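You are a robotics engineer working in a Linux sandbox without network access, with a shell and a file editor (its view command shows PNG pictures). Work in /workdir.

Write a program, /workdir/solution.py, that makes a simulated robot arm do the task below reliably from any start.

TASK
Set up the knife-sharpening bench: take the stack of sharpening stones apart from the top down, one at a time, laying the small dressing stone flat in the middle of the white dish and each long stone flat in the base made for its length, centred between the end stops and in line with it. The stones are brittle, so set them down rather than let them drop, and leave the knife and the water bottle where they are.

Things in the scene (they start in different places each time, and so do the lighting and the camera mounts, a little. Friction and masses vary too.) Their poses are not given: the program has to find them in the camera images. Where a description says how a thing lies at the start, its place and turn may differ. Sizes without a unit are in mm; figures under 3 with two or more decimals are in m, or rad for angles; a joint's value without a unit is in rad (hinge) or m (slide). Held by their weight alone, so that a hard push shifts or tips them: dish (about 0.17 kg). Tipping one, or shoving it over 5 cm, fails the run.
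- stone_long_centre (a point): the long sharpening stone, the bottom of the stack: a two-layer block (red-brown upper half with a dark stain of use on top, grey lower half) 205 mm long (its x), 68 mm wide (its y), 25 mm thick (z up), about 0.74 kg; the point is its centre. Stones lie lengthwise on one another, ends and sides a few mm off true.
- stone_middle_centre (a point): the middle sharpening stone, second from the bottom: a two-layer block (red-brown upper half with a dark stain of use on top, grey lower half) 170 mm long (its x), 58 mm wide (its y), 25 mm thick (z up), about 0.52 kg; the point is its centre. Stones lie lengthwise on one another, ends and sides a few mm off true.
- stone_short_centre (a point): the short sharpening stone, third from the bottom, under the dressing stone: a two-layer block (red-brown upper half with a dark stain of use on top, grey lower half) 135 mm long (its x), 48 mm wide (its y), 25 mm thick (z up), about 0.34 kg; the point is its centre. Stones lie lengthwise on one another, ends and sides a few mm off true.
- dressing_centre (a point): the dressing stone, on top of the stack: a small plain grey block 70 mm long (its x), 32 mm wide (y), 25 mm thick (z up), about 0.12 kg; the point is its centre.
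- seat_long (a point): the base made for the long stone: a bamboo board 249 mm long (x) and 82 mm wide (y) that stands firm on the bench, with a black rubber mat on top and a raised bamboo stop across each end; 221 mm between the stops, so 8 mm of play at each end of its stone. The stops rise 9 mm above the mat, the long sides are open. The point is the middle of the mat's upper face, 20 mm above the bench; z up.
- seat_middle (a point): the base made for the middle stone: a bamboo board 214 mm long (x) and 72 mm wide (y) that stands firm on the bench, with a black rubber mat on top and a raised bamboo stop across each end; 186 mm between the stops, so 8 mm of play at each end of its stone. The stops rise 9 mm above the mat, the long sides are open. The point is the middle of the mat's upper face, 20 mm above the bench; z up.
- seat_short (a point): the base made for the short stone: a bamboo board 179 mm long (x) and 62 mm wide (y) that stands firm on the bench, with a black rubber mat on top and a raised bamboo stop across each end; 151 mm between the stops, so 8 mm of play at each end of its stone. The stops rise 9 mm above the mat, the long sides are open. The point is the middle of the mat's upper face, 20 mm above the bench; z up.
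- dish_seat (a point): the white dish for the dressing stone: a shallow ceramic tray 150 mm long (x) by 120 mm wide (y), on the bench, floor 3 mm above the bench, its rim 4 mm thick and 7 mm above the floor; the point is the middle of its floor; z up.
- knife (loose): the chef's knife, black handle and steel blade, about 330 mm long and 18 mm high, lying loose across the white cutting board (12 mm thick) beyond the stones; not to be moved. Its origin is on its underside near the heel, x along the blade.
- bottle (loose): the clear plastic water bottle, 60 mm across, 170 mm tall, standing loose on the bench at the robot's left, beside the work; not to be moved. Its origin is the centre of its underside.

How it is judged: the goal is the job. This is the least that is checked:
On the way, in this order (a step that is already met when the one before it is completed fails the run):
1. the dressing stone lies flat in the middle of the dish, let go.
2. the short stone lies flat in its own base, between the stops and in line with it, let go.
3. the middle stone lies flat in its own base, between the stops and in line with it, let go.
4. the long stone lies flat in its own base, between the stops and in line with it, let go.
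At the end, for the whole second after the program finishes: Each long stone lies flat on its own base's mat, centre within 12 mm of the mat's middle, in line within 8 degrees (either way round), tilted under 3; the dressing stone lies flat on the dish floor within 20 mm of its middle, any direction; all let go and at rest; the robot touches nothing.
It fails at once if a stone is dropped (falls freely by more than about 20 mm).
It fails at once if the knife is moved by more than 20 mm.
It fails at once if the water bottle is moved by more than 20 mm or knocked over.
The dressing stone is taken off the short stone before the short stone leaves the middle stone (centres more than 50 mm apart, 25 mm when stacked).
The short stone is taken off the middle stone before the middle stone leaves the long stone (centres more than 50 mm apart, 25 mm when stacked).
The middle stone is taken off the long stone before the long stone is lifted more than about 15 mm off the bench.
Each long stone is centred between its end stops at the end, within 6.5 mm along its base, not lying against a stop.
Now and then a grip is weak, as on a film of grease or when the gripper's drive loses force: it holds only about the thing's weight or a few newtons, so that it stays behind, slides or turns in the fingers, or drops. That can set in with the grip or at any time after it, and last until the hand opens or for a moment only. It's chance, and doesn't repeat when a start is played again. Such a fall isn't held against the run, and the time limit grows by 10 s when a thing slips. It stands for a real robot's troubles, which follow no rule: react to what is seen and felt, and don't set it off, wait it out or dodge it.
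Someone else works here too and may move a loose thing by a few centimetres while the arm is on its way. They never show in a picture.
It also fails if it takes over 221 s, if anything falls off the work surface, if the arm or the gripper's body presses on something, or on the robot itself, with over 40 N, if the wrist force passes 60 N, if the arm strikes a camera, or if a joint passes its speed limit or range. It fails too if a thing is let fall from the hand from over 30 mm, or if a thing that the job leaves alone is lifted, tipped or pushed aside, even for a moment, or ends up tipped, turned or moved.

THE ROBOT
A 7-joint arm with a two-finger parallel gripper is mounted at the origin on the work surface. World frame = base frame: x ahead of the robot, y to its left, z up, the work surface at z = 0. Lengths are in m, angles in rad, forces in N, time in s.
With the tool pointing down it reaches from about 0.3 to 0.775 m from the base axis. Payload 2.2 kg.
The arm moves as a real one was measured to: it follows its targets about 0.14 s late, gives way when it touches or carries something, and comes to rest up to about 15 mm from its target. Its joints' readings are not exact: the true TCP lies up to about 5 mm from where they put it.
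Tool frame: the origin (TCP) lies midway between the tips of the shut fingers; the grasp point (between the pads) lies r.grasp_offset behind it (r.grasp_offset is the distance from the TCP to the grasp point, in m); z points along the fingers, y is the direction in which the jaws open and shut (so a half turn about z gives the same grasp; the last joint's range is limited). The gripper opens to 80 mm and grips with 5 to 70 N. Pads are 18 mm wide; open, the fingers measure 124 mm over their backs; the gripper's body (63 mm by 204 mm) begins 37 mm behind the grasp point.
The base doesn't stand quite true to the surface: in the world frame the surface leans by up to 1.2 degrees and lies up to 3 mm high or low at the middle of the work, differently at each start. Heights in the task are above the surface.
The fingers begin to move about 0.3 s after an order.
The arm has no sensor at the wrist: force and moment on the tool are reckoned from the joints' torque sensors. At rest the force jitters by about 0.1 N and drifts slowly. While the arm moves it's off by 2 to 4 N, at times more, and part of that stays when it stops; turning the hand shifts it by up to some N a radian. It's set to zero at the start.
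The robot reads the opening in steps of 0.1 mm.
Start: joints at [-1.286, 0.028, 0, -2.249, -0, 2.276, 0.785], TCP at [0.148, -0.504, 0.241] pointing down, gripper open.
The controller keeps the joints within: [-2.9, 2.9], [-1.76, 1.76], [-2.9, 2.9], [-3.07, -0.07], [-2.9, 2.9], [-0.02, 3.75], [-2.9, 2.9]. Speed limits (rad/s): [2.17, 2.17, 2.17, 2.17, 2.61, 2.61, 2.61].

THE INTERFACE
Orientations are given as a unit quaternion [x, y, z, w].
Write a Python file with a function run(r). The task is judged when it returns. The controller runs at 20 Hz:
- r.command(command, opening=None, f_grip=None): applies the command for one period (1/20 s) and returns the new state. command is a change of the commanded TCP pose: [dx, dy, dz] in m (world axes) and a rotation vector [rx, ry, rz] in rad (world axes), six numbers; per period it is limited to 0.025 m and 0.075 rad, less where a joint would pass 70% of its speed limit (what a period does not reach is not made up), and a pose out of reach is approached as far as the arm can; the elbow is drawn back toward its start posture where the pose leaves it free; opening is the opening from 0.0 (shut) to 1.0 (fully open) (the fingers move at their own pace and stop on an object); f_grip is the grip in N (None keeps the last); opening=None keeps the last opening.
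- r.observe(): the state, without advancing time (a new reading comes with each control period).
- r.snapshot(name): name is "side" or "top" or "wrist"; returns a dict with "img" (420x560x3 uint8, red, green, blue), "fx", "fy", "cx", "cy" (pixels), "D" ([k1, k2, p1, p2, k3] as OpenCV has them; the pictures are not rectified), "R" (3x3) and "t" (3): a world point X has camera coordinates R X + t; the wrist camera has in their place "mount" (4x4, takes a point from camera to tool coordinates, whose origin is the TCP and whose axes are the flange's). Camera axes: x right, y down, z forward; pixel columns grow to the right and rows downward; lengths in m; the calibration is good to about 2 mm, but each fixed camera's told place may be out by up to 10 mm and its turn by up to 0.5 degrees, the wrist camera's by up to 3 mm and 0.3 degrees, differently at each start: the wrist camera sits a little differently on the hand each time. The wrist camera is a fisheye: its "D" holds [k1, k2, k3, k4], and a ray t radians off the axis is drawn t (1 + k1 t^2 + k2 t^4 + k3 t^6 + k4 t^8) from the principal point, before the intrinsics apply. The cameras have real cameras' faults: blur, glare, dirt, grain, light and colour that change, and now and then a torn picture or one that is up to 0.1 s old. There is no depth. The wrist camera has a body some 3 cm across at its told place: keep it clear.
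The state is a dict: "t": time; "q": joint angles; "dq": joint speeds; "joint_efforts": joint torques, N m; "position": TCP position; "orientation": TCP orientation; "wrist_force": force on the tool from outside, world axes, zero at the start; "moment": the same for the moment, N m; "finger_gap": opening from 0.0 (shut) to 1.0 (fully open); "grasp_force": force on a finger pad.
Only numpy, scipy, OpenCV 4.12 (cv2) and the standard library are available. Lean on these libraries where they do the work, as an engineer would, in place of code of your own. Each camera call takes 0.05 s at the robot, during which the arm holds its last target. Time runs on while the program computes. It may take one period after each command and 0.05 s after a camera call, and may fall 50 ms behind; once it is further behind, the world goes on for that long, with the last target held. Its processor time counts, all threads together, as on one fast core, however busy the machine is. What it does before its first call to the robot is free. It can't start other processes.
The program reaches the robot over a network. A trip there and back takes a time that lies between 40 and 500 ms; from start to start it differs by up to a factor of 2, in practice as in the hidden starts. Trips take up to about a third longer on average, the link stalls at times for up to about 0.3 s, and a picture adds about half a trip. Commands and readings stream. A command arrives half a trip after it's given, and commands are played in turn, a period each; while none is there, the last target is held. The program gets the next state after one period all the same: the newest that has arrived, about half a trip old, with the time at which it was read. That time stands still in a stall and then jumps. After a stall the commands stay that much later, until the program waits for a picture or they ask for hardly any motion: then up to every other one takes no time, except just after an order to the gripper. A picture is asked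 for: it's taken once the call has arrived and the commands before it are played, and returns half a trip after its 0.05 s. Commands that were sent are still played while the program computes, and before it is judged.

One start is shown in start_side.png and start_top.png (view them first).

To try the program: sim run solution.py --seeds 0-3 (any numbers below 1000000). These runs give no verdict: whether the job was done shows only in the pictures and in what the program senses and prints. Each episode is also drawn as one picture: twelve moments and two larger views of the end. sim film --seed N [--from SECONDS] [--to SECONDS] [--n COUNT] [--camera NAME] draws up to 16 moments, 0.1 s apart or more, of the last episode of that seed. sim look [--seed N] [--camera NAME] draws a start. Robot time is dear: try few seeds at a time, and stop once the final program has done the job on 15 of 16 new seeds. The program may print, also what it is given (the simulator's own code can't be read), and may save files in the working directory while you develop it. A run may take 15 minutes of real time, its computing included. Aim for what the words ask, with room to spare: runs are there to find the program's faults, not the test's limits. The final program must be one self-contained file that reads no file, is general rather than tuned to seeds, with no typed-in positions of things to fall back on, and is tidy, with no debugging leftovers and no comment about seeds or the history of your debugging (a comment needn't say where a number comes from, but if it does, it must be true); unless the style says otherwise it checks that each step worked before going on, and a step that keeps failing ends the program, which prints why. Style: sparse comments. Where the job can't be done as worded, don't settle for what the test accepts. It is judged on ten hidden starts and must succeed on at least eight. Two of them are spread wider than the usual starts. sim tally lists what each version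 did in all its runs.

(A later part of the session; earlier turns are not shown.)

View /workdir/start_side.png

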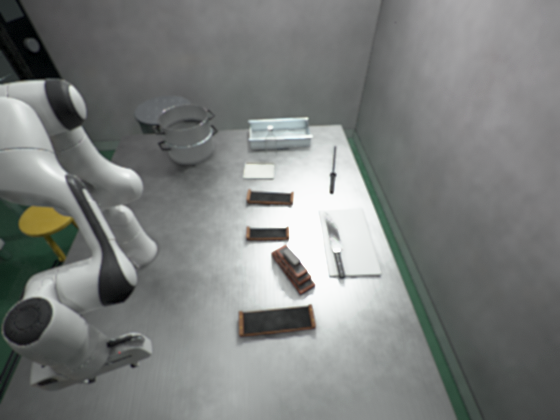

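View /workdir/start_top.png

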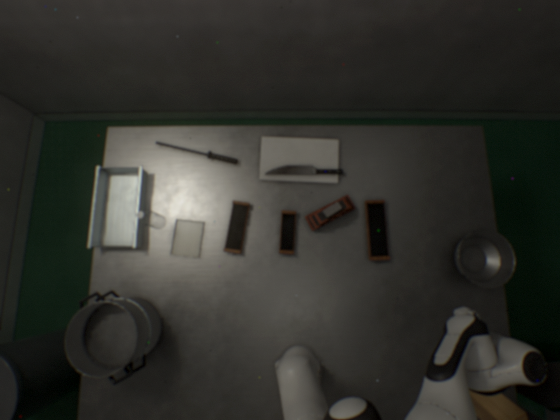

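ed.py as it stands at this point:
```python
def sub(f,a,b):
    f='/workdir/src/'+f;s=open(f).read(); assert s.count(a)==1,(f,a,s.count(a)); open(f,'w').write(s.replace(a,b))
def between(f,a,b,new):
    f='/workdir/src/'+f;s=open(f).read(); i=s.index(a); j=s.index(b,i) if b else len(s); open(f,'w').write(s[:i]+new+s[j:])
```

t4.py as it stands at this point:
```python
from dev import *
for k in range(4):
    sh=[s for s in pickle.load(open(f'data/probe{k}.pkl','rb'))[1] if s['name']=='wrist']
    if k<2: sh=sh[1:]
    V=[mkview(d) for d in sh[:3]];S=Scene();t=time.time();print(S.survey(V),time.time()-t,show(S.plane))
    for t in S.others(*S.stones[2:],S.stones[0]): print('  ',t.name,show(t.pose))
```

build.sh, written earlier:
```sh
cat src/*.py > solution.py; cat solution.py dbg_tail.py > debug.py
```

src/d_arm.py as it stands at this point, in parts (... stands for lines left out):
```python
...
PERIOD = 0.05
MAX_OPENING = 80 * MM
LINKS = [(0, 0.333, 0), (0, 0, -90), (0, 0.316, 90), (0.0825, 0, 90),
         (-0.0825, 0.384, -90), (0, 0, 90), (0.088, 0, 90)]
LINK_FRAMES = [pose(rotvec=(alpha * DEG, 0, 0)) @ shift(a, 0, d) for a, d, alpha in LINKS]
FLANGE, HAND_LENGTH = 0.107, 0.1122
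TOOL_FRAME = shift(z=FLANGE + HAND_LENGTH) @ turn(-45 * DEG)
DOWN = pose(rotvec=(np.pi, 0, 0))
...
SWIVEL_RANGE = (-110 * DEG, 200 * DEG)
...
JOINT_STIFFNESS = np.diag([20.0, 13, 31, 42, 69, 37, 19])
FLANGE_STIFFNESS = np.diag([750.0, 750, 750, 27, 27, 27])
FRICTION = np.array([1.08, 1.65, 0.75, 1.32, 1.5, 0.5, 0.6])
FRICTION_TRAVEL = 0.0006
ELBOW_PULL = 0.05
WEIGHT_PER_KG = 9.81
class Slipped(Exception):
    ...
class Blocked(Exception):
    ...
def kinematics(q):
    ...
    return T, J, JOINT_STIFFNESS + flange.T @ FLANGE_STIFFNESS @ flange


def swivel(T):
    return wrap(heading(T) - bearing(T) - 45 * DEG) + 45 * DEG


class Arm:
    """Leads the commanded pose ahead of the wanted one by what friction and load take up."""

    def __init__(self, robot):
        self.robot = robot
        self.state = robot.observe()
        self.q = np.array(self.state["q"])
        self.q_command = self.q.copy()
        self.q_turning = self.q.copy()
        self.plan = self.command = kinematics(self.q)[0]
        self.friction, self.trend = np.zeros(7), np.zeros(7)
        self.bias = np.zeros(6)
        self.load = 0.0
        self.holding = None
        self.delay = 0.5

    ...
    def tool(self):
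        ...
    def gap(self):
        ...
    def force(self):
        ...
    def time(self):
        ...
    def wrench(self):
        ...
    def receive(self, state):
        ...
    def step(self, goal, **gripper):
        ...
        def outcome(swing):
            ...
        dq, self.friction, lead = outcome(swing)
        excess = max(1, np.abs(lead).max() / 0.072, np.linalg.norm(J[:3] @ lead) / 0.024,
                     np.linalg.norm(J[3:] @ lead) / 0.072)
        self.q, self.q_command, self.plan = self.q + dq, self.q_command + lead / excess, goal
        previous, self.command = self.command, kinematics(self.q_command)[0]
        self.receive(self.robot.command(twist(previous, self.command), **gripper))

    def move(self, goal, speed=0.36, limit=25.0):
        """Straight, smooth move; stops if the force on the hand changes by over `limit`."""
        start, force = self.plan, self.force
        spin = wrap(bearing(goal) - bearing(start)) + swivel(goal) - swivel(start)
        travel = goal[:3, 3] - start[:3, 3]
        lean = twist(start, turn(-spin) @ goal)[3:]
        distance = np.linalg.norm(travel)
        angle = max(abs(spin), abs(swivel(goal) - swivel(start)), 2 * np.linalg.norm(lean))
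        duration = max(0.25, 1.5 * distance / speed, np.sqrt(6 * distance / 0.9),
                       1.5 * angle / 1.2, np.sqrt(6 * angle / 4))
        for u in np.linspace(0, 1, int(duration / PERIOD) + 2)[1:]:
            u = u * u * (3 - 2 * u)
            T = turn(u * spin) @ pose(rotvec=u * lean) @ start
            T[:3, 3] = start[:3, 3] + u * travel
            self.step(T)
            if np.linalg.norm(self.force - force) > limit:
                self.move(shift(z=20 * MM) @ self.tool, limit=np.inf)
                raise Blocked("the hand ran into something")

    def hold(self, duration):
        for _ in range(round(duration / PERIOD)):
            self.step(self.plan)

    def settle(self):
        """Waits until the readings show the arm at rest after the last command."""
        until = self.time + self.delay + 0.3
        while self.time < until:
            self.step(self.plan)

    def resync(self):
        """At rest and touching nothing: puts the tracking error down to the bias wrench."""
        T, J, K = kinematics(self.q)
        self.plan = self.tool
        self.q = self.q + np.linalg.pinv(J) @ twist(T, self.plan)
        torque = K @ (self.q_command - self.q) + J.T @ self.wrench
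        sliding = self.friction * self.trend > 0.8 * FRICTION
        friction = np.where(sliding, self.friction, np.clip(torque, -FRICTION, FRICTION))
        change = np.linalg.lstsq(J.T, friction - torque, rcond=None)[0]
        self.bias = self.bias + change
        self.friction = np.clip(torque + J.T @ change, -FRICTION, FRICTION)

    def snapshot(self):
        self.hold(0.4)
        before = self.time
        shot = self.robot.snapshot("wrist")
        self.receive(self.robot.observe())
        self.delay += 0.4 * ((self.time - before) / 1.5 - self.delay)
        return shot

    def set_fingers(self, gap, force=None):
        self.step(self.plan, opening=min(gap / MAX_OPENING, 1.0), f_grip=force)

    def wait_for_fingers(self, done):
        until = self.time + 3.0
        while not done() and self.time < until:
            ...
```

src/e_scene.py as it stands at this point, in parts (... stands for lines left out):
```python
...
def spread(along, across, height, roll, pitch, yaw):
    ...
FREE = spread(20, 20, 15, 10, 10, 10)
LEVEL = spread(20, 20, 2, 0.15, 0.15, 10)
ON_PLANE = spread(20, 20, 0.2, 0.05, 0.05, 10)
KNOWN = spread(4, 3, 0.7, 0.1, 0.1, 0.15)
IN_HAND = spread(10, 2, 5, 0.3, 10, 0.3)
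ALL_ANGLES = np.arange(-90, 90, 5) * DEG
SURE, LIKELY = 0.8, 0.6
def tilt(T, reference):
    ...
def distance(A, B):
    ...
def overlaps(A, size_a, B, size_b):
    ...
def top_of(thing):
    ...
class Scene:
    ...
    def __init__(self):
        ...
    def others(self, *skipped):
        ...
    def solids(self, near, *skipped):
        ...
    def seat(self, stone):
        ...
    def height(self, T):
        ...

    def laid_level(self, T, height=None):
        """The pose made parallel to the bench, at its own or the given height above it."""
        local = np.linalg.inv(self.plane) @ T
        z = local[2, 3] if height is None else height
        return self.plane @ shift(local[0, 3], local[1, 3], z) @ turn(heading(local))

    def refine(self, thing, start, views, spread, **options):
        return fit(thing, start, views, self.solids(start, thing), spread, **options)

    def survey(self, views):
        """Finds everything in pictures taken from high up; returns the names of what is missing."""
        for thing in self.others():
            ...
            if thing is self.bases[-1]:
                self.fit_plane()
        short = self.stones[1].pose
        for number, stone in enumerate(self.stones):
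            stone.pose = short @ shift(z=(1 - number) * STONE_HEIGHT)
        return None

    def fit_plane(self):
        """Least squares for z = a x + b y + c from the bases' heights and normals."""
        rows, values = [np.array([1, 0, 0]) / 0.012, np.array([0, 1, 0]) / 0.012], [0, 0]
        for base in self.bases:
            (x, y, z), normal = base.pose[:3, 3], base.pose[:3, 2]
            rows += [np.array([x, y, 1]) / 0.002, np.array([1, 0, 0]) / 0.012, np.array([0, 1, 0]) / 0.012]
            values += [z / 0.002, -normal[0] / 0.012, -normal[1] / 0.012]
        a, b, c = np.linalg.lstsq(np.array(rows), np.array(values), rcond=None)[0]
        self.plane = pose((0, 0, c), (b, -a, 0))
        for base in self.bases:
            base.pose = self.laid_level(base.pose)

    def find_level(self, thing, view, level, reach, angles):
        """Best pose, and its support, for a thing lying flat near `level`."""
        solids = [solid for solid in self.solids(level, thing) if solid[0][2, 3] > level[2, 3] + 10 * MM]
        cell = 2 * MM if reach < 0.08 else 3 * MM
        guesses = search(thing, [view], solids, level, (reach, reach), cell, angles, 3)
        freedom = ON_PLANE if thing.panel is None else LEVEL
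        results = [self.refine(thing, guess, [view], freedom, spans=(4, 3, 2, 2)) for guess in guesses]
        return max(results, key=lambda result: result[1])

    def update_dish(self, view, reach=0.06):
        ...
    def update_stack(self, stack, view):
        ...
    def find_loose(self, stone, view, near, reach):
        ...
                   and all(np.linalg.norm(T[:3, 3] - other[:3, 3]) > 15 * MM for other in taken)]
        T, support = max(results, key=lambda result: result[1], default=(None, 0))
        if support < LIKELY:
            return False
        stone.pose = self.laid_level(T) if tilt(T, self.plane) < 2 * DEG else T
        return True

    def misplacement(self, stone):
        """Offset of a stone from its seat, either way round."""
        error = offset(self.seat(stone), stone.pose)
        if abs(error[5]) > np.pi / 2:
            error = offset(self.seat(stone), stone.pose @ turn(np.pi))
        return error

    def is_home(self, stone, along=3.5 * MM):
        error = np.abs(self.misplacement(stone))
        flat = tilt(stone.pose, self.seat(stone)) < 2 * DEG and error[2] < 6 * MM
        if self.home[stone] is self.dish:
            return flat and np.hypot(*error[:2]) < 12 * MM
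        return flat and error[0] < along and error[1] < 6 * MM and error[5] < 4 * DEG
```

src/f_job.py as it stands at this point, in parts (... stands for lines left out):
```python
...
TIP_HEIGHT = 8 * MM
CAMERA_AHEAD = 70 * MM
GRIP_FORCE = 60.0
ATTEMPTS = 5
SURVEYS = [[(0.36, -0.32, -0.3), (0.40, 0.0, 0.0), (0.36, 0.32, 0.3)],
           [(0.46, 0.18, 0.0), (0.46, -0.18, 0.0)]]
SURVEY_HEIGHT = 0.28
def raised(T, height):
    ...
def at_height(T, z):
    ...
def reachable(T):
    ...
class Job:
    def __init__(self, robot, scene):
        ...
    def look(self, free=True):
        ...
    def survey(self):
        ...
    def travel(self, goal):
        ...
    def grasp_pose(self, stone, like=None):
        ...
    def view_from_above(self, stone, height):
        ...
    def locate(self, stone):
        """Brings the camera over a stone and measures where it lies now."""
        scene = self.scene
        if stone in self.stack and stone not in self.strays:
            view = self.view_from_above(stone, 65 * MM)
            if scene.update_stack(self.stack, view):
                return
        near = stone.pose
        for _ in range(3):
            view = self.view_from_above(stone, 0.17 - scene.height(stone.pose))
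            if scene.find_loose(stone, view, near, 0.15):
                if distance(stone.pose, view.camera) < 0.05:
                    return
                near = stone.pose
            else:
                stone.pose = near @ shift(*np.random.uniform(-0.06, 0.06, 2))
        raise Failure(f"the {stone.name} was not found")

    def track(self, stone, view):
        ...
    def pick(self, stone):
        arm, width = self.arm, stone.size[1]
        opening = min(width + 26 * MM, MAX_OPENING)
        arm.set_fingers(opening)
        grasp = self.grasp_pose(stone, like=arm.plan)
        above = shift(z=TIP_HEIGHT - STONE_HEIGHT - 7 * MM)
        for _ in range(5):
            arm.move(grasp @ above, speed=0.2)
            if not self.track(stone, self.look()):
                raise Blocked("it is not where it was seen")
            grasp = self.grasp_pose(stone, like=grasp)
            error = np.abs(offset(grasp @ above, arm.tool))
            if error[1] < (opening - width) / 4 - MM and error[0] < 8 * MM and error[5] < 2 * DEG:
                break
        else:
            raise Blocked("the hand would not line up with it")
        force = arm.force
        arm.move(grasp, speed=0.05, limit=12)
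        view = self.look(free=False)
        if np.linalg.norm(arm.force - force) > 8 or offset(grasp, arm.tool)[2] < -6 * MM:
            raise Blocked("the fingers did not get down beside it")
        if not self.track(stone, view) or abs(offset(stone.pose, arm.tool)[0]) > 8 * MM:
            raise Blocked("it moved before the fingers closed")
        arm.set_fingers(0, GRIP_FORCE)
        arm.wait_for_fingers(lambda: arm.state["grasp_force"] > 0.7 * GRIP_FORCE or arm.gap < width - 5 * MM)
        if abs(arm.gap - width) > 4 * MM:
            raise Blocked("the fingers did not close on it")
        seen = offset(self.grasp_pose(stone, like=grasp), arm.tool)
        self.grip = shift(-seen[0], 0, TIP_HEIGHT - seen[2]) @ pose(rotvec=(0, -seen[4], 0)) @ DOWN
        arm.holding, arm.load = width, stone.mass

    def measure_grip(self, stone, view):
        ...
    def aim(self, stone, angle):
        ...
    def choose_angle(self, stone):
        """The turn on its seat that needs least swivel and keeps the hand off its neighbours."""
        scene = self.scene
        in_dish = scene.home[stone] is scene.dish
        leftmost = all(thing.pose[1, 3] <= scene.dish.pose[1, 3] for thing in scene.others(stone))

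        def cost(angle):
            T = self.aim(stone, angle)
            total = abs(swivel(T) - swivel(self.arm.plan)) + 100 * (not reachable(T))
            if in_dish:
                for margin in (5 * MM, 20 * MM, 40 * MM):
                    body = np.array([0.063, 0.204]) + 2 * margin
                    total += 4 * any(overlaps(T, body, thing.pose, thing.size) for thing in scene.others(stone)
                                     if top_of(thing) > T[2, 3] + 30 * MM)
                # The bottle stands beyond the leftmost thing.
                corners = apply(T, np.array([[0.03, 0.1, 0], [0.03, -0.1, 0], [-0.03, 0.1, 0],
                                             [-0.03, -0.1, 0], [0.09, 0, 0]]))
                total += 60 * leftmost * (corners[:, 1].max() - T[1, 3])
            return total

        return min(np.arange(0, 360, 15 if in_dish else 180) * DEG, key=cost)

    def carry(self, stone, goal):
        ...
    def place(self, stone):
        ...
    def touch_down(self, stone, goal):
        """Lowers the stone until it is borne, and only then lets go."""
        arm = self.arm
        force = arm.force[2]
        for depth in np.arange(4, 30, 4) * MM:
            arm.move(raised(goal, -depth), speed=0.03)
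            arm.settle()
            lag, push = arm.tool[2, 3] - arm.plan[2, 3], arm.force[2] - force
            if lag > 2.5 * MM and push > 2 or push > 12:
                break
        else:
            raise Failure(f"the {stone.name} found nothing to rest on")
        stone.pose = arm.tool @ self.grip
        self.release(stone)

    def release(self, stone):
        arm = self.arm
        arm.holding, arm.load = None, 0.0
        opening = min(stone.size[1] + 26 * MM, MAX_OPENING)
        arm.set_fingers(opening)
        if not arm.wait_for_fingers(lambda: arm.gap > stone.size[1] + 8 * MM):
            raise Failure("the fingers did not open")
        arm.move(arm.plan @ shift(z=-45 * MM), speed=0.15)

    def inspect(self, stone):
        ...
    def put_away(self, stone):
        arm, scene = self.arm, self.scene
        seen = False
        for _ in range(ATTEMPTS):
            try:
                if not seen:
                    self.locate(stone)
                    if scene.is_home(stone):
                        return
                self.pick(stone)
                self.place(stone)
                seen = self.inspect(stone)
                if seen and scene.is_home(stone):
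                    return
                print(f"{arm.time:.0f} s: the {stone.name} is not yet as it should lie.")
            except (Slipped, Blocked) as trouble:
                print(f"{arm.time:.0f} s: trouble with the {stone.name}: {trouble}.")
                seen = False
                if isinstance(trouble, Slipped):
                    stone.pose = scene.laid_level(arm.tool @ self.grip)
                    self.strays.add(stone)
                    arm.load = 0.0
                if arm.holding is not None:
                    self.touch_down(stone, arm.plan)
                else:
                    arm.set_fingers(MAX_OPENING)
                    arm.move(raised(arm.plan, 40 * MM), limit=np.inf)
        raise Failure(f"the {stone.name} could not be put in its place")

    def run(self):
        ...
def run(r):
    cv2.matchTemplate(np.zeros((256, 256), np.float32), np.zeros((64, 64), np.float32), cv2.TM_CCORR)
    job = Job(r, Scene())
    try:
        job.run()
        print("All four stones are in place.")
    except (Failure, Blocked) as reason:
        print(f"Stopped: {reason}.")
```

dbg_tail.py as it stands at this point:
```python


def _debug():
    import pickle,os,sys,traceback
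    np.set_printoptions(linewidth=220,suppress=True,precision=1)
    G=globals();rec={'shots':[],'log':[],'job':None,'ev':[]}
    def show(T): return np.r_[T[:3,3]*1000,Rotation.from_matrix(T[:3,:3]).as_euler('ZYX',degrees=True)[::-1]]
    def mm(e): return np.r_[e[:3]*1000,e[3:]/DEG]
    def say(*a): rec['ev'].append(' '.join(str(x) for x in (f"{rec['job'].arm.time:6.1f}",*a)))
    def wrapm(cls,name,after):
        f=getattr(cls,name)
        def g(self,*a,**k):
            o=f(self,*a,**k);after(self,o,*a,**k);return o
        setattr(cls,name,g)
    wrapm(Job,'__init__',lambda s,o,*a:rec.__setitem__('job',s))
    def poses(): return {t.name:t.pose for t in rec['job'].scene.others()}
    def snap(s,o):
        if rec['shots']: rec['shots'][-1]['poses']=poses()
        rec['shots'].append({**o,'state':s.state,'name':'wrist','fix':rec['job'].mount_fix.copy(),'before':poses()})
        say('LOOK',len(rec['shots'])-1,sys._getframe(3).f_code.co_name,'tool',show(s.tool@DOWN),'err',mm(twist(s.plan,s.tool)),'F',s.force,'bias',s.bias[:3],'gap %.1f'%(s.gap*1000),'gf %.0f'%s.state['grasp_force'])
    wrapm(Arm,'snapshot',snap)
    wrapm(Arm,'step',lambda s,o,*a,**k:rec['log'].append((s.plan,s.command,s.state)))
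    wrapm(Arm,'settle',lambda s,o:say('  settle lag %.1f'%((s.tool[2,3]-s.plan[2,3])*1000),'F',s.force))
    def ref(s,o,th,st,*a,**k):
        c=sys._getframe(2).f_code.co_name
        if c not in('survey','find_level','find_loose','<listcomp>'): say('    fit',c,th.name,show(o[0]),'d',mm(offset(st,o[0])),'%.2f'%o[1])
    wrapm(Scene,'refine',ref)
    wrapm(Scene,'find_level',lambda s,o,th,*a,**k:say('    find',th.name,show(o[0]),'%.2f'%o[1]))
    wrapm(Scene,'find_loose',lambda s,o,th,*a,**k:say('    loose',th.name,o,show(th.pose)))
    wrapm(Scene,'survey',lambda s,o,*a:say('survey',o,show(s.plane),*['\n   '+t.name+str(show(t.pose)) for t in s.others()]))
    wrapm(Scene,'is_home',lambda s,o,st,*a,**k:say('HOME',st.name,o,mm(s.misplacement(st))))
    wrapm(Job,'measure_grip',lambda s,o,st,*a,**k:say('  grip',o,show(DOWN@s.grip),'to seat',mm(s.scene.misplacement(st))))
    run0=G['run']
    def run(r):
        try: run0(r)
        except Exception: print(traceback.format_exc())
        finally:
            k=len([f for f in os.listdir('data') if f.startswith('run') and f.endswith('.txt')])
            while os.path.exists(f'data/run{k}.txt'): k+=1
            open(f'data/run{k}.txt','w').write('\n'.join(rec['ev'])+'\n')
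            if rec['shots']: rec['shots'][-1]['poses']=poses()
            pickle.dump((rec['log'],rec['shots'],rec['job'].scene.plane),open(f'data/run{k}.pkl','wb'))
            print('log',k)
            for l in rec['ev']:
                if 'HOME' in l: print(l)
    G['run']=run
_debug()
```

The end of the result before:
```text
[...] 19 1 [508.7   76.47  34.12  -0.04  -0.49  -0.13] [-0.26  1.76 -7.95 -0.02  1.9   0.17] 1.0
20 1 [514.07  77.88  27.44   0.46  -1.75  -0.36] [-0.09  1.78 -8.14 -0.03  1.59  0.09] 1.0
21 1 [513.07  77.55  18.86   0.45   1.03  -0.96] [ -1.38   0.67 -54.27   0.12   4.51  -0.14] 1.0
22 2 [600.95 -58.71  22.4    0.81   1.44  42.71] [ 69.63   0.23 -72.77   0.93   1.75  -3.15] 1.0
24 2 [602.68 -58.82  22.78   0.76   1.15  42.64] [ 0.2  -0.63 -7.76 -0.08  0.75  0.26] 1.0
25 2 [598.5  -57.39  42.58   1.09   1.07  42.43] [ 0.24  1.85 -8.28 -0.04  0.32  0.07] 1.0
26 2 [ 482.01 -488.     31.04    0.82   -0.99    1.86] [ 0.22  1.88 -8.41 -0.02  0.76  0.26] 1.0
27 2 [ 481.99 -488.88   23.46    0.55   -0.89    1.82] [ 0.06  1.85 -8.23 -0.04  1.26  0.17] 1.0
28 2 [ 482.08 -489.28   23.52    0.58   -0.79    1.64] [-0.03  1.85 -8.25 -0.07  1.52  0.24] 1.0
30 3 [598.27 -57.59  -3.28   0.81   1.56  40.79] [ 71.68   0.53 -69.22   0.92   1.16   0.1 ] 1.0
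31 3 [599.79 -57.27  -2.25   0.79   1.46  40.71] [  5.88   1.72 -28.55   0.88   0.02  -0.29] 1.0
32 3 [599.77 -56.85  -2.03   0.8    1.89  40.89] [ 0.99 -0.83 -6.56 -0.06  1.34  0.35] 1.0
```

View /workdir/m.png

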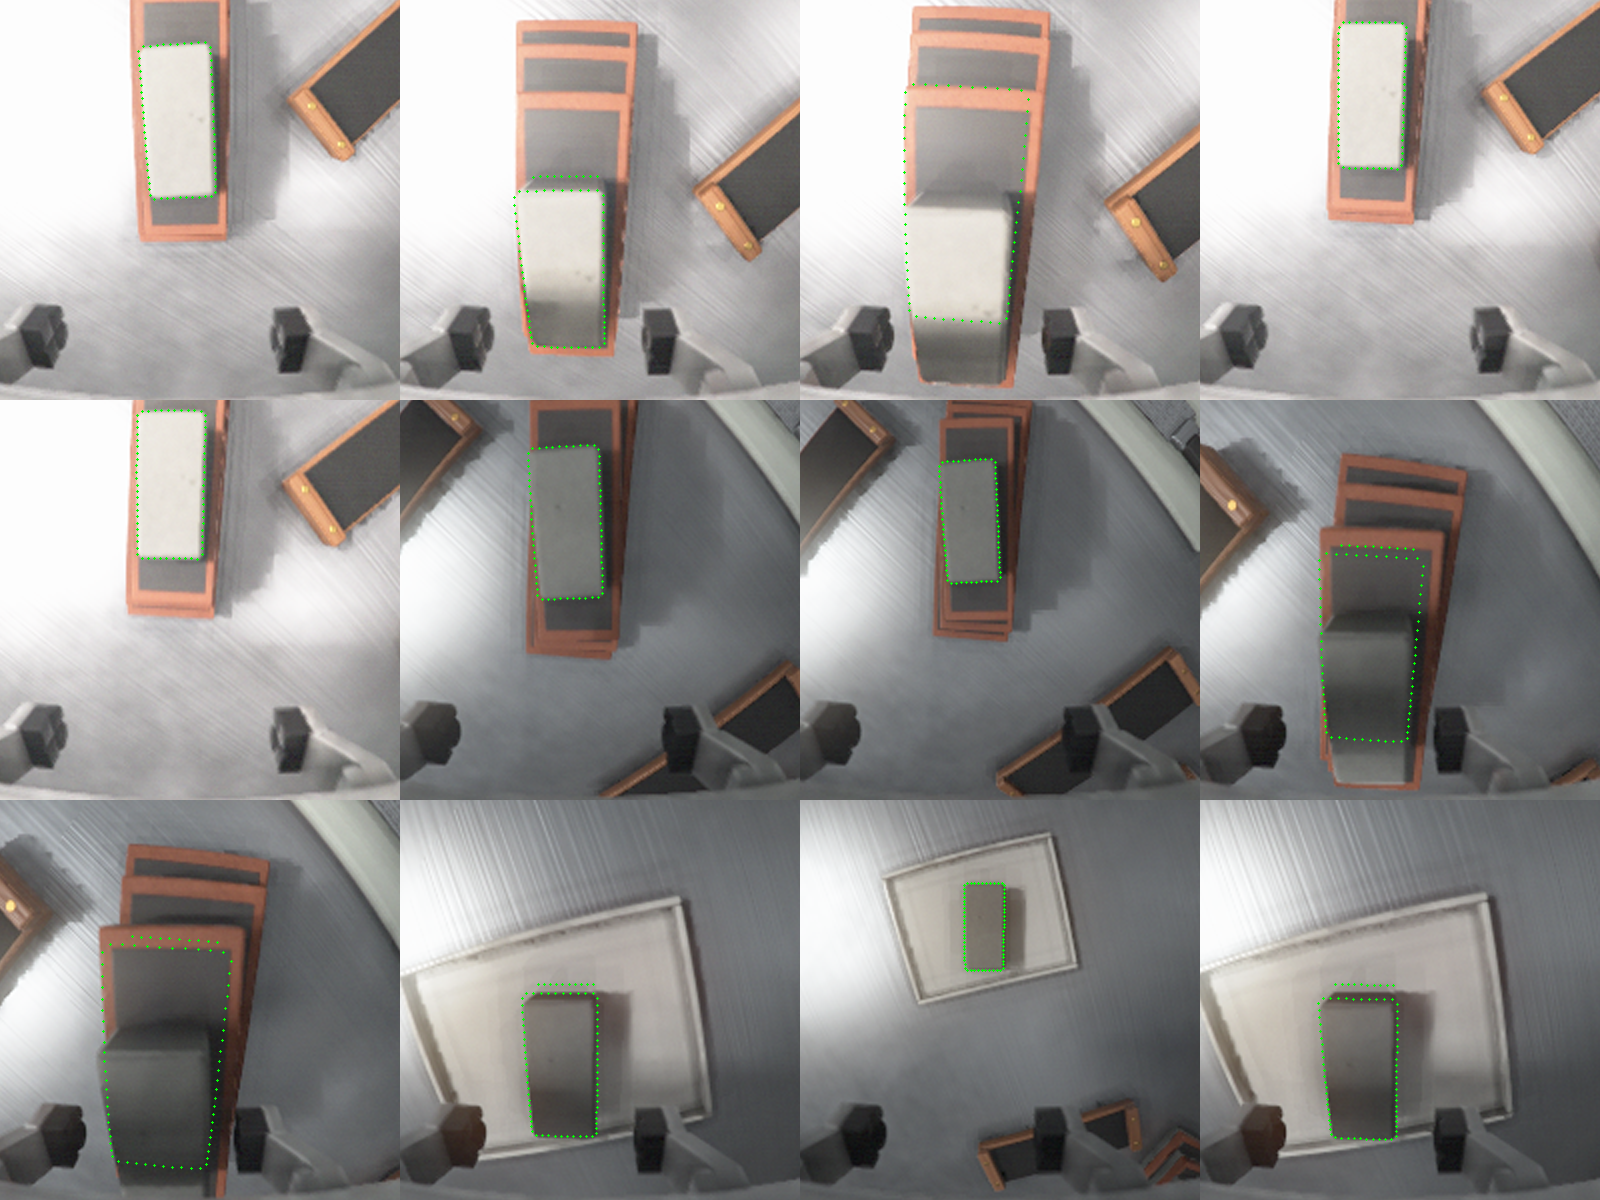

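```bash
cd /workdir; ls . src data; cat src/e_scene.py | sed -n 1,60p; grep -n "smooth\|u \* u" src/d_arm.py; sim tally
```

```text
.:
build.sh
data
dbg_tail.py
debug.py
dev.py
ed.py
ident.py
ident2.py
ident3.py
kin.py
m.png
m0.png
m1.png
m2.png
ortho.py
pics
probe.py
probe2.py
probe3.py
probe3_tail.py
solution.py
src
start_side.png
start_top.png
t1.py
t2.py
t3.py
t4.py
t5.py
t6.py
t7.py
vis.py

data:
probe0.pkl
probe1.pkl
probe2.pkl
probe3.pkl
run0.pkl
run0.txt
run1.pkl
run1.txt

src:
a_head.py
b_things.py
c_vision.py
d_arm.py
e_scene.py
f_job.py
# ---------------------------------------------------------------- scene

def spread(along, across, height, roll, pitch, yaw):
    """Standard deviations of a pose, given in mm and degrees."""
    return np.r_[np.array([along, across, height]) * MM, np.array([roll, pitch, yaw]) * DEG]


FREE = spread(20, 20, 15, 10, 10, 10)
LEVEL = spread(20, 20, 2, 0.15, 0.15, 10)
ON_PLANE = spread(20, 20, 0.2, 0.05, 0.05, 10)
KNOWN = spread(4, 3, 0.7, 0.1, 0.1, 0.15)
IN_HAND = spread(10, 2, 5, 0.3, 10, 0.3)
ALL_ANGLES = np.arange(-90, 90, 5) * DEG
SURE, LIKELY = 0.8, 0.6


def tilt(T, reference):
    return np.arccos(np.clip(T[:3, 2] @ reference[:3, 2], -1, 1))


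def distance(A, B):
    return np.linalg.norm(A[:2, 3] - B[:2, 3])


def overlaps(A, size_a, B, size_b):
    """Whether two rectangles meet, seen from above."""
    a, b = ((tuple(T[:2, 3] / MM), tuple(np.array(size[:2]) / MM), heading(T) / DEG)
            for T, size in ((A, size_a), (B, size_b)))
    return cv2.rotatedRectangleIntersection(a, b)[0] != cv2.INTERSECT_NONE


def top_of(thing):
    return apply(thing.pose, thing.points)[:, 2].max()


class Scene:
    """What is known of the bench: its plane, the stones (top first) and their homes."""

    def __init__(self):
        self.stones = [Thing("dressing stone", (70, 32, 25), [block(69, 31, 0, 24.5, PLAIN)], mass=0.12),
                       make_stone("short stone", 135, 48, 0.34),
                       make_stone("middle stone", 170, 58, 0.52),
                       make_stone("long stone", 205, 68, 0.74)]
        self.dish = Thing("dish", (150, 120, 10), [block(149, 119, 0, 10, PLAIN)], floor=3)
        self.bases = [make_base("short base", 179, 62), make_base("middle base", 214, 72),
                      make_base("long base", 249, 82)]
        self.home = dict(zip(self.stones, [self.dish, *self.bases]))
        self.plane = np.eye(4)

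    def others(self, *skipped):
        return [thing for thing in [*self.stones, self.dish, *self.bases]
                if thing not in skipped and thing.pose is not None]

    def solids(self, near, *skipped):
        return [(thing.pose, thing.blocks) for thing in self.others(self.dish, *skipped)
                if distance(thing.pose, near) < 0.25]

    def seat(self, stone):
        home = self.home[stone]
        return home.pose @ shift(z=home.floor)
116:        """Straight, smooth move; stops if the force on the hand changes by over `limit`."""
126:            u = u * u * (3 - 2 * u)
version 1, probe.py: 2 runs, on seeds 1-2; peak wrist force 1 N, highest fall 0 mm, largest shift of a thing to be left alone 0 mm
version 2, probe2.py: 1 runs, on seeds 3; peak wrist force 1 N, highest fall 0 mm, largest shift of a thing to be left alone 0 mm
version 3, probe3.py: 1 runs, on seeds 17; peak wrist force 2 N, highest fall 0 mm, largest shift of a thing to be left alone 0 mm
version 4, debug.py: 2 runs, on seeds 0-1; peak wrist force 6 N, highest fall 1 mm, largest shift of a thing to be left alone 0 mm
The program as it stands hasn't run.
```

```bash
cd /workdir; python3 - <<'E'
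from ed import *
between('d_arm.py','    def move(self','    def hold','''    def move(self, goal, speed=0.42, limit=25.0):
        """Straight minimum-jerk move; backs off if the force changes by over `limit`."""
        start, force = self.plan, self.force
        travel, spin = goal[:3, 3] - start[:3, 3], spin_between(start, goal)
        lean = twist(start, turn(-spin) @ goal)[3:]
        length = np.linalg.norm(travel)
        angle = max(abs(spin), abs(swivel(goal) - swivel(start)), 2 * np.linalg.norm(lean))
        duration = max(0.3, 1.875 * length / speed, np.cbrt(length / 0.05),
                       1.875 * angle / 1.3, np.cbrt(angle / 0.4))
        for u in np.linspace(0, 1, int(duration / PERIOD) + 2)[1:]:
            u = u ** 3 * (10 - 15 * u + 6 * u * u)
            T = turn(u * spin) @ pose(rotvec=u * lean) @ start
            T[:3, 3] = start[:3, 3] + u * travel
            self.step(T)
            if np.linalg.norm(self.force - force) > limit:
                self.move(shift(z=20 * MM) @ self.tool, limit=np.inf)
                raise Blocked("the hand ran into something")

''')
between('d_arm.py','    def settle','    def resync','')
sub('d_arm.py','''class Arm:''','''def spin_between(A, B):
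    """The turn about the vertical from A to B, the way round that the last joint allows."""
    return wrap(bearing(B) - bearing(A)) + swivel(B) - swivel(A)


class Arm:''')
sub('d_arm.py','        self.delay = 0.5\n','')
between('d_arm.py','    def snapshot','    def set_fingers','''    def snapshot(self):
        self.hold(0.35)
        shot = self.robot.snapshot("wrist")
        self.receive(self.robot.observe())
        return shot

''')
sub('d_arm.py','change = np.linalg.lstsq(','change = 0.8 * np.linalg.lstsq(')

between('e_scene.py','FREE =','def tilt','''FREE = spread(20, 20, 15, 10, 10, 10)
LEVEL = spread(20, 20, 2, 0.1, 0.1, 10)
ON_PLANE = spread(20, 20, 0.2, 0.05, 0.05, 10)
KNOWN = spread(4, 3, 0.5, 0.05, 0.05, 0.15)
ALL_ANGLES = np.arange(-90, 90, 5) * DEG
NEAR_ANGLES = np.arange(-30, 31, 3) * DEG
SURE, LIKELY = 0.8, 0.6


def best_of(results):
    """The (pose, support) pair with most support."""
    return max(results, key=lambda result: result[1], default=(None, 0.0))


''')
between('e_scene.py','    def refine(self','    def fit_plane','''    def surfaces(self, stone, T, size):
        """Heights of the bench and of whatever else could bear a stone within a rectangle."""
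        return [0.0] + [self.height(thing.pose) + thing.floor for thing in self.others(stone)
                        if overlaps(T, size, thing.pose, thing.size)]

    def refine(self, thing, start, views, spread, **options):
        return fit(thing, start, views, self.solids(start, thing), spread, **options)

    def survey(self, views):
        """Finds everything in pictures from high up; returns the first thing it misses."""
        for thing in self.others():
            thing.pose = None
        x, y, _ = np.mean([view.eye for view in views], axis=0)
        heights = {**dict.fromkeys(self.bases, 0), self.stones[1]: 2 * STONE_HEIGHT, self.dish: 0}
        for thing, height in heights.items():
            firm = thing in self.bases
            freedom = spread(20, 20, 4, 0.6, 0.6, 10) if firm else ON_PLANE
            level = self.plane @ shift(x + 0.03, y, height)
            results = []
            for rank, guess in enumerate(search(thing, views, [], level, (0.3, 0.64), 4 * MM, ALL_ANGLES, 6)):
                if all(distance(guess, other.pose) > 0.07 for other in self.others()):
                    nearest = sorted(views, key=lambda view: distance(view.camera, guess))[:2]
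                    # A loose thing may have been moved between two pictures.
                    for chosen in [nearest] if firm else [[view] for view in nearest]:
                        T, support = self.refine(thing, guess, chosen, freedom, spans=(4, 3, 2))
                        results.append((T, support - 0.05 * rank))
            T, support = best_of(results)
            if support < 0.5:
                return thing
            thing.pose = T
            if thing is self.bases[-1]:
                self.fit_plane()
        short = self.stones[1].pose
        for number, stone in enumerate(self.stones):
            stone.pose = short @ shift(z=(1 - number) * STONE_HEIGHT)
        return None

''')
between('e_scene.py','    def find_level','    def misplacement','''    def find_level(self, thing, view, level, reach=0.06, angles=NEAR_ANGLES):
        """Best pose, and its support, for a thing lying flat near `level`."""
        covers = [solid for solid in self.solids(level, thing) if solid[0][2, 3] > level[2, 3] + 10 * MM]
        guesses = search(thing, [view], covers, level, (reach, reach), 2 * MM, angles, 3)
        freedom = ON_PLANE if thing.panel is None else LEVEL
        return best_of(self.refine(thing, guess, [view], freedom, spans=(4, 3, 2, 2)) for guess in guesses)

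    def track(self, stone, view):
        """Refines the pose of a stone that lies about where it is thought to; returns the support."""
        freedom = FREE if tilt(stone.pose, self.plane) > 2 * DEG else LEVEL
        T, support = self.refine(stone, stone.pose, [view], ON_PLANE if stone.panel is None else freedom)
        if support > (SURE if stone.panel is None else LIKELY):
            stone.pose = T
        return support

    def update_home(self, stone, view):
        home = self.home[stone]
        if home is self.dish:
            T, support = self.find_level(home, view, home.pose)
        else:
            T, support = self.refine(home, home.pose, [view], KNOWN)
        if support > 0.5:
            home.pose = T
        return support > 0.5

    def update_stack(self, stack, view):
        """Measures stones that lie on one another (top first) and may have been moved."""
        before = {stone: stone.pose for stone in stack}
        top, *layers = stack if stack[0].panel is None else [None, *stack]
        for stone in stack:
            stone.pose = None
        T, support = self.find_level(layers[0], view, before[layers[0]])
        motion = T @ np.linalg.inv(before[layers[0]]) if support > 0.45 else np.eye(4)
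        for stone in stack:
            stone.pose = motion @ before[stone]
        supports = {}
        if top is not None:
            T, supports[top] = self.find_level(top, view, layers[0].pose @ shift(z=STONE_HEIGHT), 0.05)
            if supports[top] > LIKELY:
                top.pose = T
        for stone in layers:
            T, supports[stone] = best_of(self.refine(stone, self.laid_level(start), [view], LEVEL)
                                         for start in (stone.pose, before[stone]))
            if supports[stone] > LIKELY:
                stone.pose = T
        return supports[stack[0]] > 0.7

    def update_single(self, stone, view):
        """Measures a stone that is off the stack and has not been lost."""
        if stone.panel is not None:
            return self.track(stone, view) > SURE
        level = self.laid_level(stone.pose, max(self.surfaces(stone, stone.pose, (MM, MM))))
        T, support = self.find_level(stone, view, level)
        if support > SURE:
            stone.pose = T
        return support > SURE

    def find_lost(self, stone, view, near, reach):
        """Looks for a stone that may lie on anything, perhaps aslant."""
        results = []
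        for height in {round(height, 2) for height in self.surfaces(stone, near, (2 * reach, 2 * reach))}:
            level = self.laid_level(near, height)
            for guess in search(stone, [view], [], level, (reach, reach), 3 * MM, ALL_ANGLES, 3):
                ground = max(self.surfaces(stone, guess, (MM, MM)))
                if stone.panel is None:
                    if abs(height - ground) < 15 * MM:
                        results.append(self.refine(stone, self.laid_level(guess, ground), [view], ON_PLANE))
                    continue
                T, support = self.refine(stone, guess, [view], FREE, spans=(8, 6, 4, 3, 2, 2))
                if tilt(T, self.plane) < 3 * DEG:
                    T, support = self.refine(stone, self.laid_level(T), [view], LEVEL, spans=(3, 2))
                lowest = apply(np.linalg.inv(self.plane) @ T, stone.points)[:, 2].min()
                borne = lowest < max(self.surfaces(stone, T, stone.size)) + STOP_HEIGHT + 3 * MM
                if borne and lowest > -8 * MM and self.height(T) > ground - 10 * MM:
                    results.append((T, support))
        T, support = best_of(results)
        if support > 0.7:
            stone.pose = T
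        return support > 0.7

''')
between('e_scene.py','    def is_home',None,'''    def is_home(self, stone, slack=0.0):
        error = np.abs(self.misplacement(stone))
        flat = tilt(stone.pose, self.seat(stone)) < 2 * DEG and error[2] < 6 * MM
        if self.home[stone] is self.dish:
            return flat and np.hypot(*error[:2]) < 11 * MM + 2 * slack
        return flat and error[0] < 3 * MM + slack and error[1] < 5 * MM + slack and error[5] < 4 * DEG


''')
E
cat > src/f_job.py <<'E'
# ---------------------------------------------------------------- job

TIP_HEIGHT = 8 * MM
CAMERA_AHEAD = 70 * MM
GRIP_FORCE = 60.0
ATTEMPTS = 6
TIME_LIMIT = 221.0
# Camera stations (x, y, yaw); the second sweep is made only if the first misses something.
SWEEPS = [[(0.36, -0.32, -0.3), (0.40, 0.0, 0.0), (0.36, 0.32, 0.3)],
          [(0.46, 0.18, 0.0), (0.46, -0.18, 0.0)]]
SWEEP_HEIGHT = 0.28


def raised(T, height):
    return shift(z=height) @ T


def at_height(T, z):
    return raised(T, z - T[2, 3])


def opening_for(stone):
    return min(stone.size[1] + 30 * MM, MAX_OPENING)


class Job:
    def __init__(self, robot):
        self.arm, self.scene = Arm(robot), Scene()
        self.stack = list(self.scene.stones)
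        self.pivot = shift(z=-robot.grasp_offset)
        # The held stone in tool coordinates, as picked up and as last seen.
        self.first_grip = self.grip = None
        # Where the camera, being slightly off its told place, sees the middle of the jaws.
        self.jaw_middle = 0.0

    @property
    def time_left(self):
        return TIME_LIMIT - self.arm.time

    def look(self, touching=False):
        shot = self.arm.snapshot()
        if not touching:
            self.arm.resync()
        return View(shot, self.arm.tool, self.arm.gap)

    def survey(self):
        views = []
        for stations in SWEEPS:
            for x, y, yaw in stations:
                self.arm.move(shift(x, y, SWEEP_HEIGHT) @ turn(yaw) @ DOWN)
                views.append(self.look())
            missing = self.scene.survey(views)
            if missing is None:
                return
        raise Failure(f"the {missing.name} was not found")

    def grasp_pose(self, stone, like=None):
        """Across the stone's middle, following only part of any steep slant."""
        scene = self.scene
        middle = stone.pose @ shift(z=STONE_HEIGHT / 2)
        level = scene.laid_level(middle)
        slant = np.clip(offset(level, middle)[3:5], [-8 * DEG, -20 * DEG], [8 * DEG, 20 * DEG])
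        middle = level @ pose(rotvec=(*slant, 0))
        tips = TIP_HEIGHT
        for thing in scene.others(stone):
            if overlaps(level, (22 * MM, opening_for(stone) + 28 * MM), thing.pose, thing.size):
                tips = max(tips, thing.pose[2, 3] + thing.floor + 4 * MM - stone.pose[2, 3])
        reach = shift(z=min(tips, 15 * MM) - STONE_HEIGHT / 2) @ DOWN @ shift(y=-self.jaw_middle)
        options = [middle @ turn(angle) @ reach for angle in (0, np.pi)]
        if like is not None:
            return min(options, key=lambda T: abs(wrap(heading(T) - heading(like))))
        return min(options, key=lambda T: abs(swivel(T) - 5 * DEG))

    def view_from_above(self, stone, height):
        """Takes the empty hand, over everything on the bench, to where the camera faces the stone."""
        arm, grasp = self.arm, self.grasp_pose(stone)
        goal = shift(*grasp[:3, 3]) @ turn(heading(grasp)) @ shift(-CAMERA_AHEAD, 0, height) @ DOWN
        clear = max(map(top_of, self.scene.others())) + 15 * MM
        if arm.plan[2, 3] < clear:
            arm.move(at_height(arm.plan, clear))
        arm.move(at_height(goal, max(goal[2, 3], clear)))
        return self.look()

    def locate(self, stone, lost):
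        """Measures where a stone lies now, and its home too if it lies there."""
        scene, near = self.scene, stone.pose
        found = False
        if not lost:
            view = self.view_from_above(stone, 65 * MM)
            in_stack = stone in self.stack
            found = scene.update_stack(self.stack, view) if in_stack else scene.update_single(stone, view)
        for x, y, reach in [(0, 0, 0.12), (0, 0.1, 0.12), (0, -0.1, 0.12), (0, 0, 0.2)]:
            if found:
                break
            stone.pose = shift(x, y) @ near
            view = self.view_from_above(stone, 0.07 + reach - scene.height(stone.pose))
            if scene.find_lost(stone, view, stone.pose, reach):
                view = self.view_from_above(stone, 80 * MM)
                found = scene.find_lost(stone, view, stone.pose, 0.04)
        if not found:
            raise Failure(f"the {stone.name} was not found")
        if distance(stone.pose, scene.seat(stone)) < 0.06:
            scene.update_home(stone, view)

    def still_there(self, stone, view, wary):
        support = self.scene.track(stone, view)
        if stone.panel is not None:
            return support > LIKELY
        # The hand's shadow can hide the grey stone, but not the one it lies on.
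        stack_stayed = stone not in self.stack or self.scene.track(self.stack[1], view) > 0.5
        return not wary or (stack_stayed and support > 0.5)

    def pick(self, stone, wary):
        arm, width = self.arm, stone.size[1]
        arm.set_fingers(opening_for(stone))
        play = (opening_for(stone) - width) / 2
        grasp = self.grasp_pose(stone, like=arm.plan)
        above = shift(z=TIP_HEIGHT - STONE_HEIGHT - 8 * MM)
        if abs(offset(grasp, arm.plan)[1]) > 15 * MM or tilt(stone.pose, self.scene.plane) > 2 * DEG:
            arm.move(grasp @ above @ shift(z=-20 * MM))
        for _ in range(5):
            arm.move(grasp @ above, speed=0.2)
            if not self.still_there(stone, self.look(), wary):
                raise Blocked("it is not where it was seen")
            grasp = self.grasp_pose(stone, like=grasp)
            error = np.abs(offset(grasp @ above, arm.tool))
            if error[0] < 8 * MM and error[1] < play / 3 and error[5] < 2 * DEG:
                break
        else:
            raise Blocked("the hand would not line up with it")

        force = arm.force
        arm.move(grasp, speed=0.05, limit=12)
        view = self.look(touching=True)
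        if np.linalg.norm(arm.force - force) > 8 or offset(grasp, arm.tool)[2] < -6 * MM:
            raise Blocked("the fingers did not get down beside it")
        if stone.panel is not None and not self.still_there(stone, view, wary):
            raise Blocked("it moved before the fingers closed")

        arm.set_fingers(0, GRIP_FORCE)
        arm.wait_for_fingers(lambda: arm.state["grasp_force"] > 0.7 * GRIP_FORCE or arm.gap < width - 5 * MM)
        if abs(arm.gap - width) > 4 * MM:
            raise Blocked("the fingers did not close on it")
        if stone in self.stack:
            self.stack.remove(stone)
        if offset(arm.tool @ DOWN, stone.pose)[5] ** 2 > 2:
            stone.pose = stone.pose @ turn(np.pi)
        x, _, z, _, pitch, _ = offset(arm.tool @ DOWN, stone.pose)
        self.first_grip = self.grip = DOWN @ pose((x, -self.jaw_middle, z), (0, pitch, 0))
        arm.holding, arm.load = width, stone.mass

    def lift(self, stone):
        """Lifts the stone a little; one that slides is put back for a fresh grip."""
        arm, rest = self.arm, stone.pose
        arm.move(raised(arm.plan, 20 * MM), speed=0.1)
        seen = self.measure_grip(stone, self.look())
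        slide = offset(self.first_grip, self.grip)
        if not seen or slide[2] < -4 * MM or abs(slide[4]) > 5 * DEG:
            self.touch_down(stone, rest, at_height(arm.plan, arm.plan[2, 3] + rest[2, 3] - stone.pose[2, 3]))
            raise Blocked("it slid in the fingers")
        self.jaw_middle = self.grip[1, 3]

    def measure_grip(self, stone, view):
        """Updates how the stone sits in the fingers, where it may slide or swing."""
        stone.pose = view.tool @ self.grip
        if stone.panel is None:
            return True
        results = []
        for swing, drop in [(0, 0), (0, 6), (0, 13), (7, 2), (-7, 2), (15, 2), (-15, 2), (26, 2), (-26, 2)]:
            slip = self.pivot @ pose((0, 0, drop * MM), (0, swing * DEG, 0)) @ np.linalg.inv(self.pivot)
            results.append(self.scene.refine(stone, view.tool @ slip @ self.grip, [view],
                                             spread(10, 2, 5, 0.1, 10, 0.3), spans=(8, 5, 3, 2, 2)))
            if results[-1][1] > 0.9:
                break
        T, support = best_of(results)
        if support < LIKELY:
            return False
        # A swing smaller than the fit's own error is taken to be none.
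        swing = offset(view.tool @ self.first_grip, T)[4]
        if abs(swing) < 2.5 * DEG:
            T = self.scene.refine(stone, T @ pose(rotvec=(0, -swing, 0)), [view],
                                  spread(10, 2, 5, 0.02, 0.02, 0.3), spans=(4, 2))[0]
        stone.pose, self.grip = T, np.linalg.inv(view.tool) @ T
        return True

    def aim(self, stone, angle):
        """Tool pose that seats the held stone, turned by `angle`, with the hand leaning 15 degrees at most."""
        swing = offset(DOWN, self.grip)[4]
        excess = swing - np.clip(swing, -15 * DEG, 15 * DEG)
        slanted = pose((0, 0, abs(np.sin(excess)) * stone.size[0] / 2), (0, excess, 0))
        return self.scene.seat(stone) @ turn(angle) @ slanted @ np.linalg.inv(self.grip)

    def choose_angle(self, stone):
        """The turn on its seat that needs least swivel and keeps the hand off its neighbours."""
        scene = self.scene
        in_dish = scene.home[stone] is scene.dish
        leftmost = all(thing.pose[1, 3] < scene.dish.pose[1, 3] + 0.05 for thing in scene.others(stone))
        outline = np.array([[x, y, 0] for x in (-0.03, 0.03) for y in (-0.1, 0.1)] + [[0.09, 0, 0]])

        def cost(angle):
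            T = self.aim(stone, angle)
            total = abs(swivel(T) - swivel(self.arm.plan))
            total += 100 * (not SWIVEL_RANGE[0] < swivel(T) < SWIVEL_RANGE[1])
            if in_dish:
                tall = [thing for thing in scene.others(stone) if top_of(thing) > T[2, 3] + 30 * MM]
                for margin in (0.01, 0.04, 0.08):
                    total += 4 * any(overlaps(T, np.array([0.063, 0.204]) + margin, thing.pose, thing.size)
                                     for thing in tall)
                # The bottle stands to the left of the work.
                total += 80 * leftmost * (apply(T, outline)[:, 1].max() - T[1, 3])
            return total

        return min(np.arange(0, 360, 15 if in_dish else 180) * DEG, key=cost)

    def carry(self, stone, goal):
        """Takes the stone above `goal`, just clear of what lies on the way."""
        arm, start = self.arm, self.arm.plan
        path = [shift(*(start + u * (goal - start))[:3, 3]) @ turn(heading(start) + u * spin_between(start, goal))
                for u in np.linspace(0, 1, 25)]
        hanging = start[2, 3] - apply(start @ self.grip, stone.points)[:, 2].min()
        clear = max(start[2, 3], goal[2, 3])
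        for thing in self.scene.others(stone):
            for size, above in ((stone.size + 40 * MM, hanging + 18 * MM), ((0.2, 0.24), -25 * MM)):
                if any(overlaps(T, size, thing.pose, thing.size) for T in path):
                    clear = max(clear, top_of(thing) + above)
        if clear > start[2, 3] + 2 * MM:
            arm.move(at_height(start, clear), speed=0.2)
        arm.move(at_height(goal, clear))

    def place(self, stone):
        arm, scene = self.arm, self.scene
        in_dish = scene.home[stone] is scene.dish
        hover = 40 * MM if in_dish else STOP_HEIGHT + 9 * MM
        for _ in range(3):
            angle = self.choose_angle(stone)
            goal = self.aim(stone, angle)
            self.carry(stone, raised(goal, hover))
            view = self.look()
            self.measure_grip(stone, view)
            if in_dish:
                scene.update_home(stone, view)
            if distance(goal, self.aim(stone, angle)) < 10 * MM:
                break

        # Down in stages: over the stops or the rim, then between them.
        height, low = hover, 15 * MM if in_dish else 7 * MM
        for _ in range(6):
            arm.move(raised(self.aim(stone, angle), height), speed=0.12, limit=15)
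            view = self.look()
            self.measure_grip(stone, view)
            scene.update_home(stone, view)
            error = np.abs(offset(self.aim(stone, angle), arm.tool))
            if height == low and (error[:2] < (np.array([6, 6] if in_dish else [1.5, 2.5]) * MM)).all():
                break
            if in_dish or (error[0] < 4 * MM and error[4] < 2 * DEG):
                height = low
        self.touch_down(stone, scene.seat(stone), self.aim(stone, angle))

    def touch_down(self, stone, rest, goal):
        """Lowers the stone, past `goal` if need be, until it is borne; only then lets go."""
        arm, force = self.arm, self.arm.force[2]
        for depth in np.arange(4, 45, 4) * MM:
            arm.move(raised(goal, -depth), speed=0.035)
            view = self.look(touching=True)
            lag, push = arm.tool[2, 3] - arm.plan[2, 3], arm.force[2] - force
            stone.pose = arm.tool @ self.grip
            if (lag > 2.5 * MM and push > 2) or push > 12:
                break
            # In a weak grip the fingers slide on down a stone that has already landed.
            if depth > 6 * MM and stone.panel is not None and self.measure_grip(stone, view):
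                if offset(rest, stone.pose)[2] < 2 * MM:
                    break
        else:
            raise Failure(f"the {stone.name} found nothing to rest on")
        stone.pose = self.scene.laid_level(stone.pose, self.scene.height(rest))
        self.let_go(stone)

    def let_go(self, stone):
        arm = self.arm
        arm.holding, arm.load = None, 0.0
        arm.set_fingers(opening_for(stone))
        if not arm.wait_for_fingers(lambda: arm.gap > stone.size[1] + 8 * MM):
            raise Failure("the fingers did not open")
        arm.move(arm.plan @ shift(z=-40 * MM), speed=0.15, limit=np.inf)

    def put_away(self, stone, slack=0.0):
        """Handles a stone until it is seen to lie in its place."""
        arm, scene = self.arm, self.scene
        lost = False
        for attempt in range(ATTEMPTS + 1):
            try:
                if arm.holding is None:
                    self.locate(stone, lost)
                    lost = False
                    # Nudging a stone that is nearly right is not worth the last of the time.
                    if scene.is_home(stone, 2 * MM if self.time_left < 40 + 30 * len(self.stack) else slack):
                        return
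                    if attempt == ATTEMPTS:
                        break
                    self.pick(stone, wary=attempt == 0)
                    self.lift(stone)
                self.place(stone)
            except Slipped as trouble:
                print(f"{arm.time:.0f} s, {stone.name}: {trouble}.")
                stone.pose, lost = scene.laid_level(arm.tool @ self.grip), True
                self.let_go(stone)
            except Blocked as trouble:
                print(f"{arm.time:.0f} s, {stone.name}: {trouble}.")
                if arm.holding is None:
                    self.let_go(stone)
        raise Failure(f"the {stone.name} could not be put in its place")

    def run(self):
        self.survey()
        for stone in self.scene.stones:
            self.put_away(stone)
            if stone in self.stack:
                self.stack.remove(stone)
        # The earlier stones may have been disturbed since.
        waiting = self.scene.stones[:-1]
        while waiting and self.time_left > 12:
            stone = min(waiting, key=lambda stone: distance(stone.pose, self.arm.plan))
            waiting.remove(stone)
            self.put_away(stone, slack=1.5 * MM)


def run(r):
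    # OpenCV is slow on its first template match; robot time has not started yet.
    cv2.matchTemplate(np.zeros((256, 256), np.float32), np.zeros((64, 64), np.float32), cv2.TM_CCORR)
    try:
        Job(r).run()
        print("All four stones are in place.")
    except (Failure, Blocked) as reason:
        print(f"Stopped: {reason}.")
E
python3 - <<'E'
s=open('dbg_tail.py').read()
s=s.replace("'fix':rec['job'].mount_fix.copy(),","'fix':np.eye(4),")
s=s.replace("    wrapm(Arm,'settle',lambda s,o:say('  settle lag %.1f'%((s.tool[2,3]-s.plan[2,3])*1000),'F',s.force))\n","")
s=s.replace("find_loose","find_lost").replace("'<listcomp>')","'<listcomp>','<genexpr>')")
s=s.replace("if 'HOME' in l: print(l)","if 'HOME' in l and ('True' in l or np.abs(np.array(l.split('[')[1].strip(']').split(),float)[:2]).max()<40): print(l)")
open('dbg_tail.py','w').write(s)
E
sh build.sh; python3 t4.py | grep None; sim run debug.py --seeds 0-1
```

```text
None 1.1752498149871826 [0.   0.   5.48 0.28 0.64 0.  ]
None 0.9226393699645996 [ 0.    0.   -2.52  0.5   0.16  0.  ]
None 0.7840018272399902 [ 0.    0.   -9.96  0.37 -0.4  -0.  ]
None 0.8645095825195312 [0.   0.   3.85 0.82 0.54 0.  ]
seed 0: ran (145.52 s, 3.7 s of it while the program computed)
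  peaks (forces smoothed over 0.04 s; joint_speed as a share of its limit): {'wrist_N': 9.66, 'joint_speed': 0.38}
  printed:
    13 s, dressing stone: it is not where it was seen.
    All four stones are in place.
    log 3
      38.4 HOME dressing stone True [  8.9  -6.3   0.2  -0.    0.  -31.6]
      61.8 HOME short stone True [-0.9  0.6  0.3  0.  -0.  -0.1]
      84.6 HOME middle stone True [ 0.   0.4 -2.8 -0.   0.  -0.1]
     106.8 HOME long stone True [-0.1  0.2  1.9 -0.   0.   0.2]
     113.7 HOME dressing stone False [  9.3 -11.    0.2  -0.   -0.  -31.5]
     138.3 HOME dressing stone True [ -0.5  -2.6   0.1  -0.   -0.  -74.9]
     141.4 HOME middle stone True [-0.   0.3 -2.9 -0.   0.   0. ]
     143.9 HOME short stone True [-1.5  0.6  1.3  0.   0.  -0. ]
seed 1: ran (133.25 s, 3.47 s of it while the program computed)
  peaks (forces smoothed over 0.04 s; joint_speed as a share of its limit): {'wrist_N': 9.89, 'joint_speed': 0.48}
  printed:
    All four stones are in place.
    log 2
      42.8 HOME dressing stone True [-1.6 -1.   0.1 -0.  -0.  75.5]
      65.9 HOME short stone True [-2.1  0.4 -2.  -0.   0.  -0.1]
      86.7 HOME middle stone True [-0.2 -0.1  2.5 -0.   0.  -0.1]
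     108.5 HOME long stone True [-0.4  0.6  2.2  0.   0.  -0.1]
     110.9 HOME middle stone True [-0.3 -0.1  2.3 -0.   0.  -0.2]
     114.4 HOME short stone True [-2.   0.6 -2.5 -0.   0.  -0.1]
     131.2 HOME dressing stone True [-6.2 -0.2  0.1 -0.  -0.  76.8]
seed 0 drawn, picture: /workdir/pics/film_8_0.png
seed 1 drawn, picture: /workdir/pics/film_8_1.png
2 run
```

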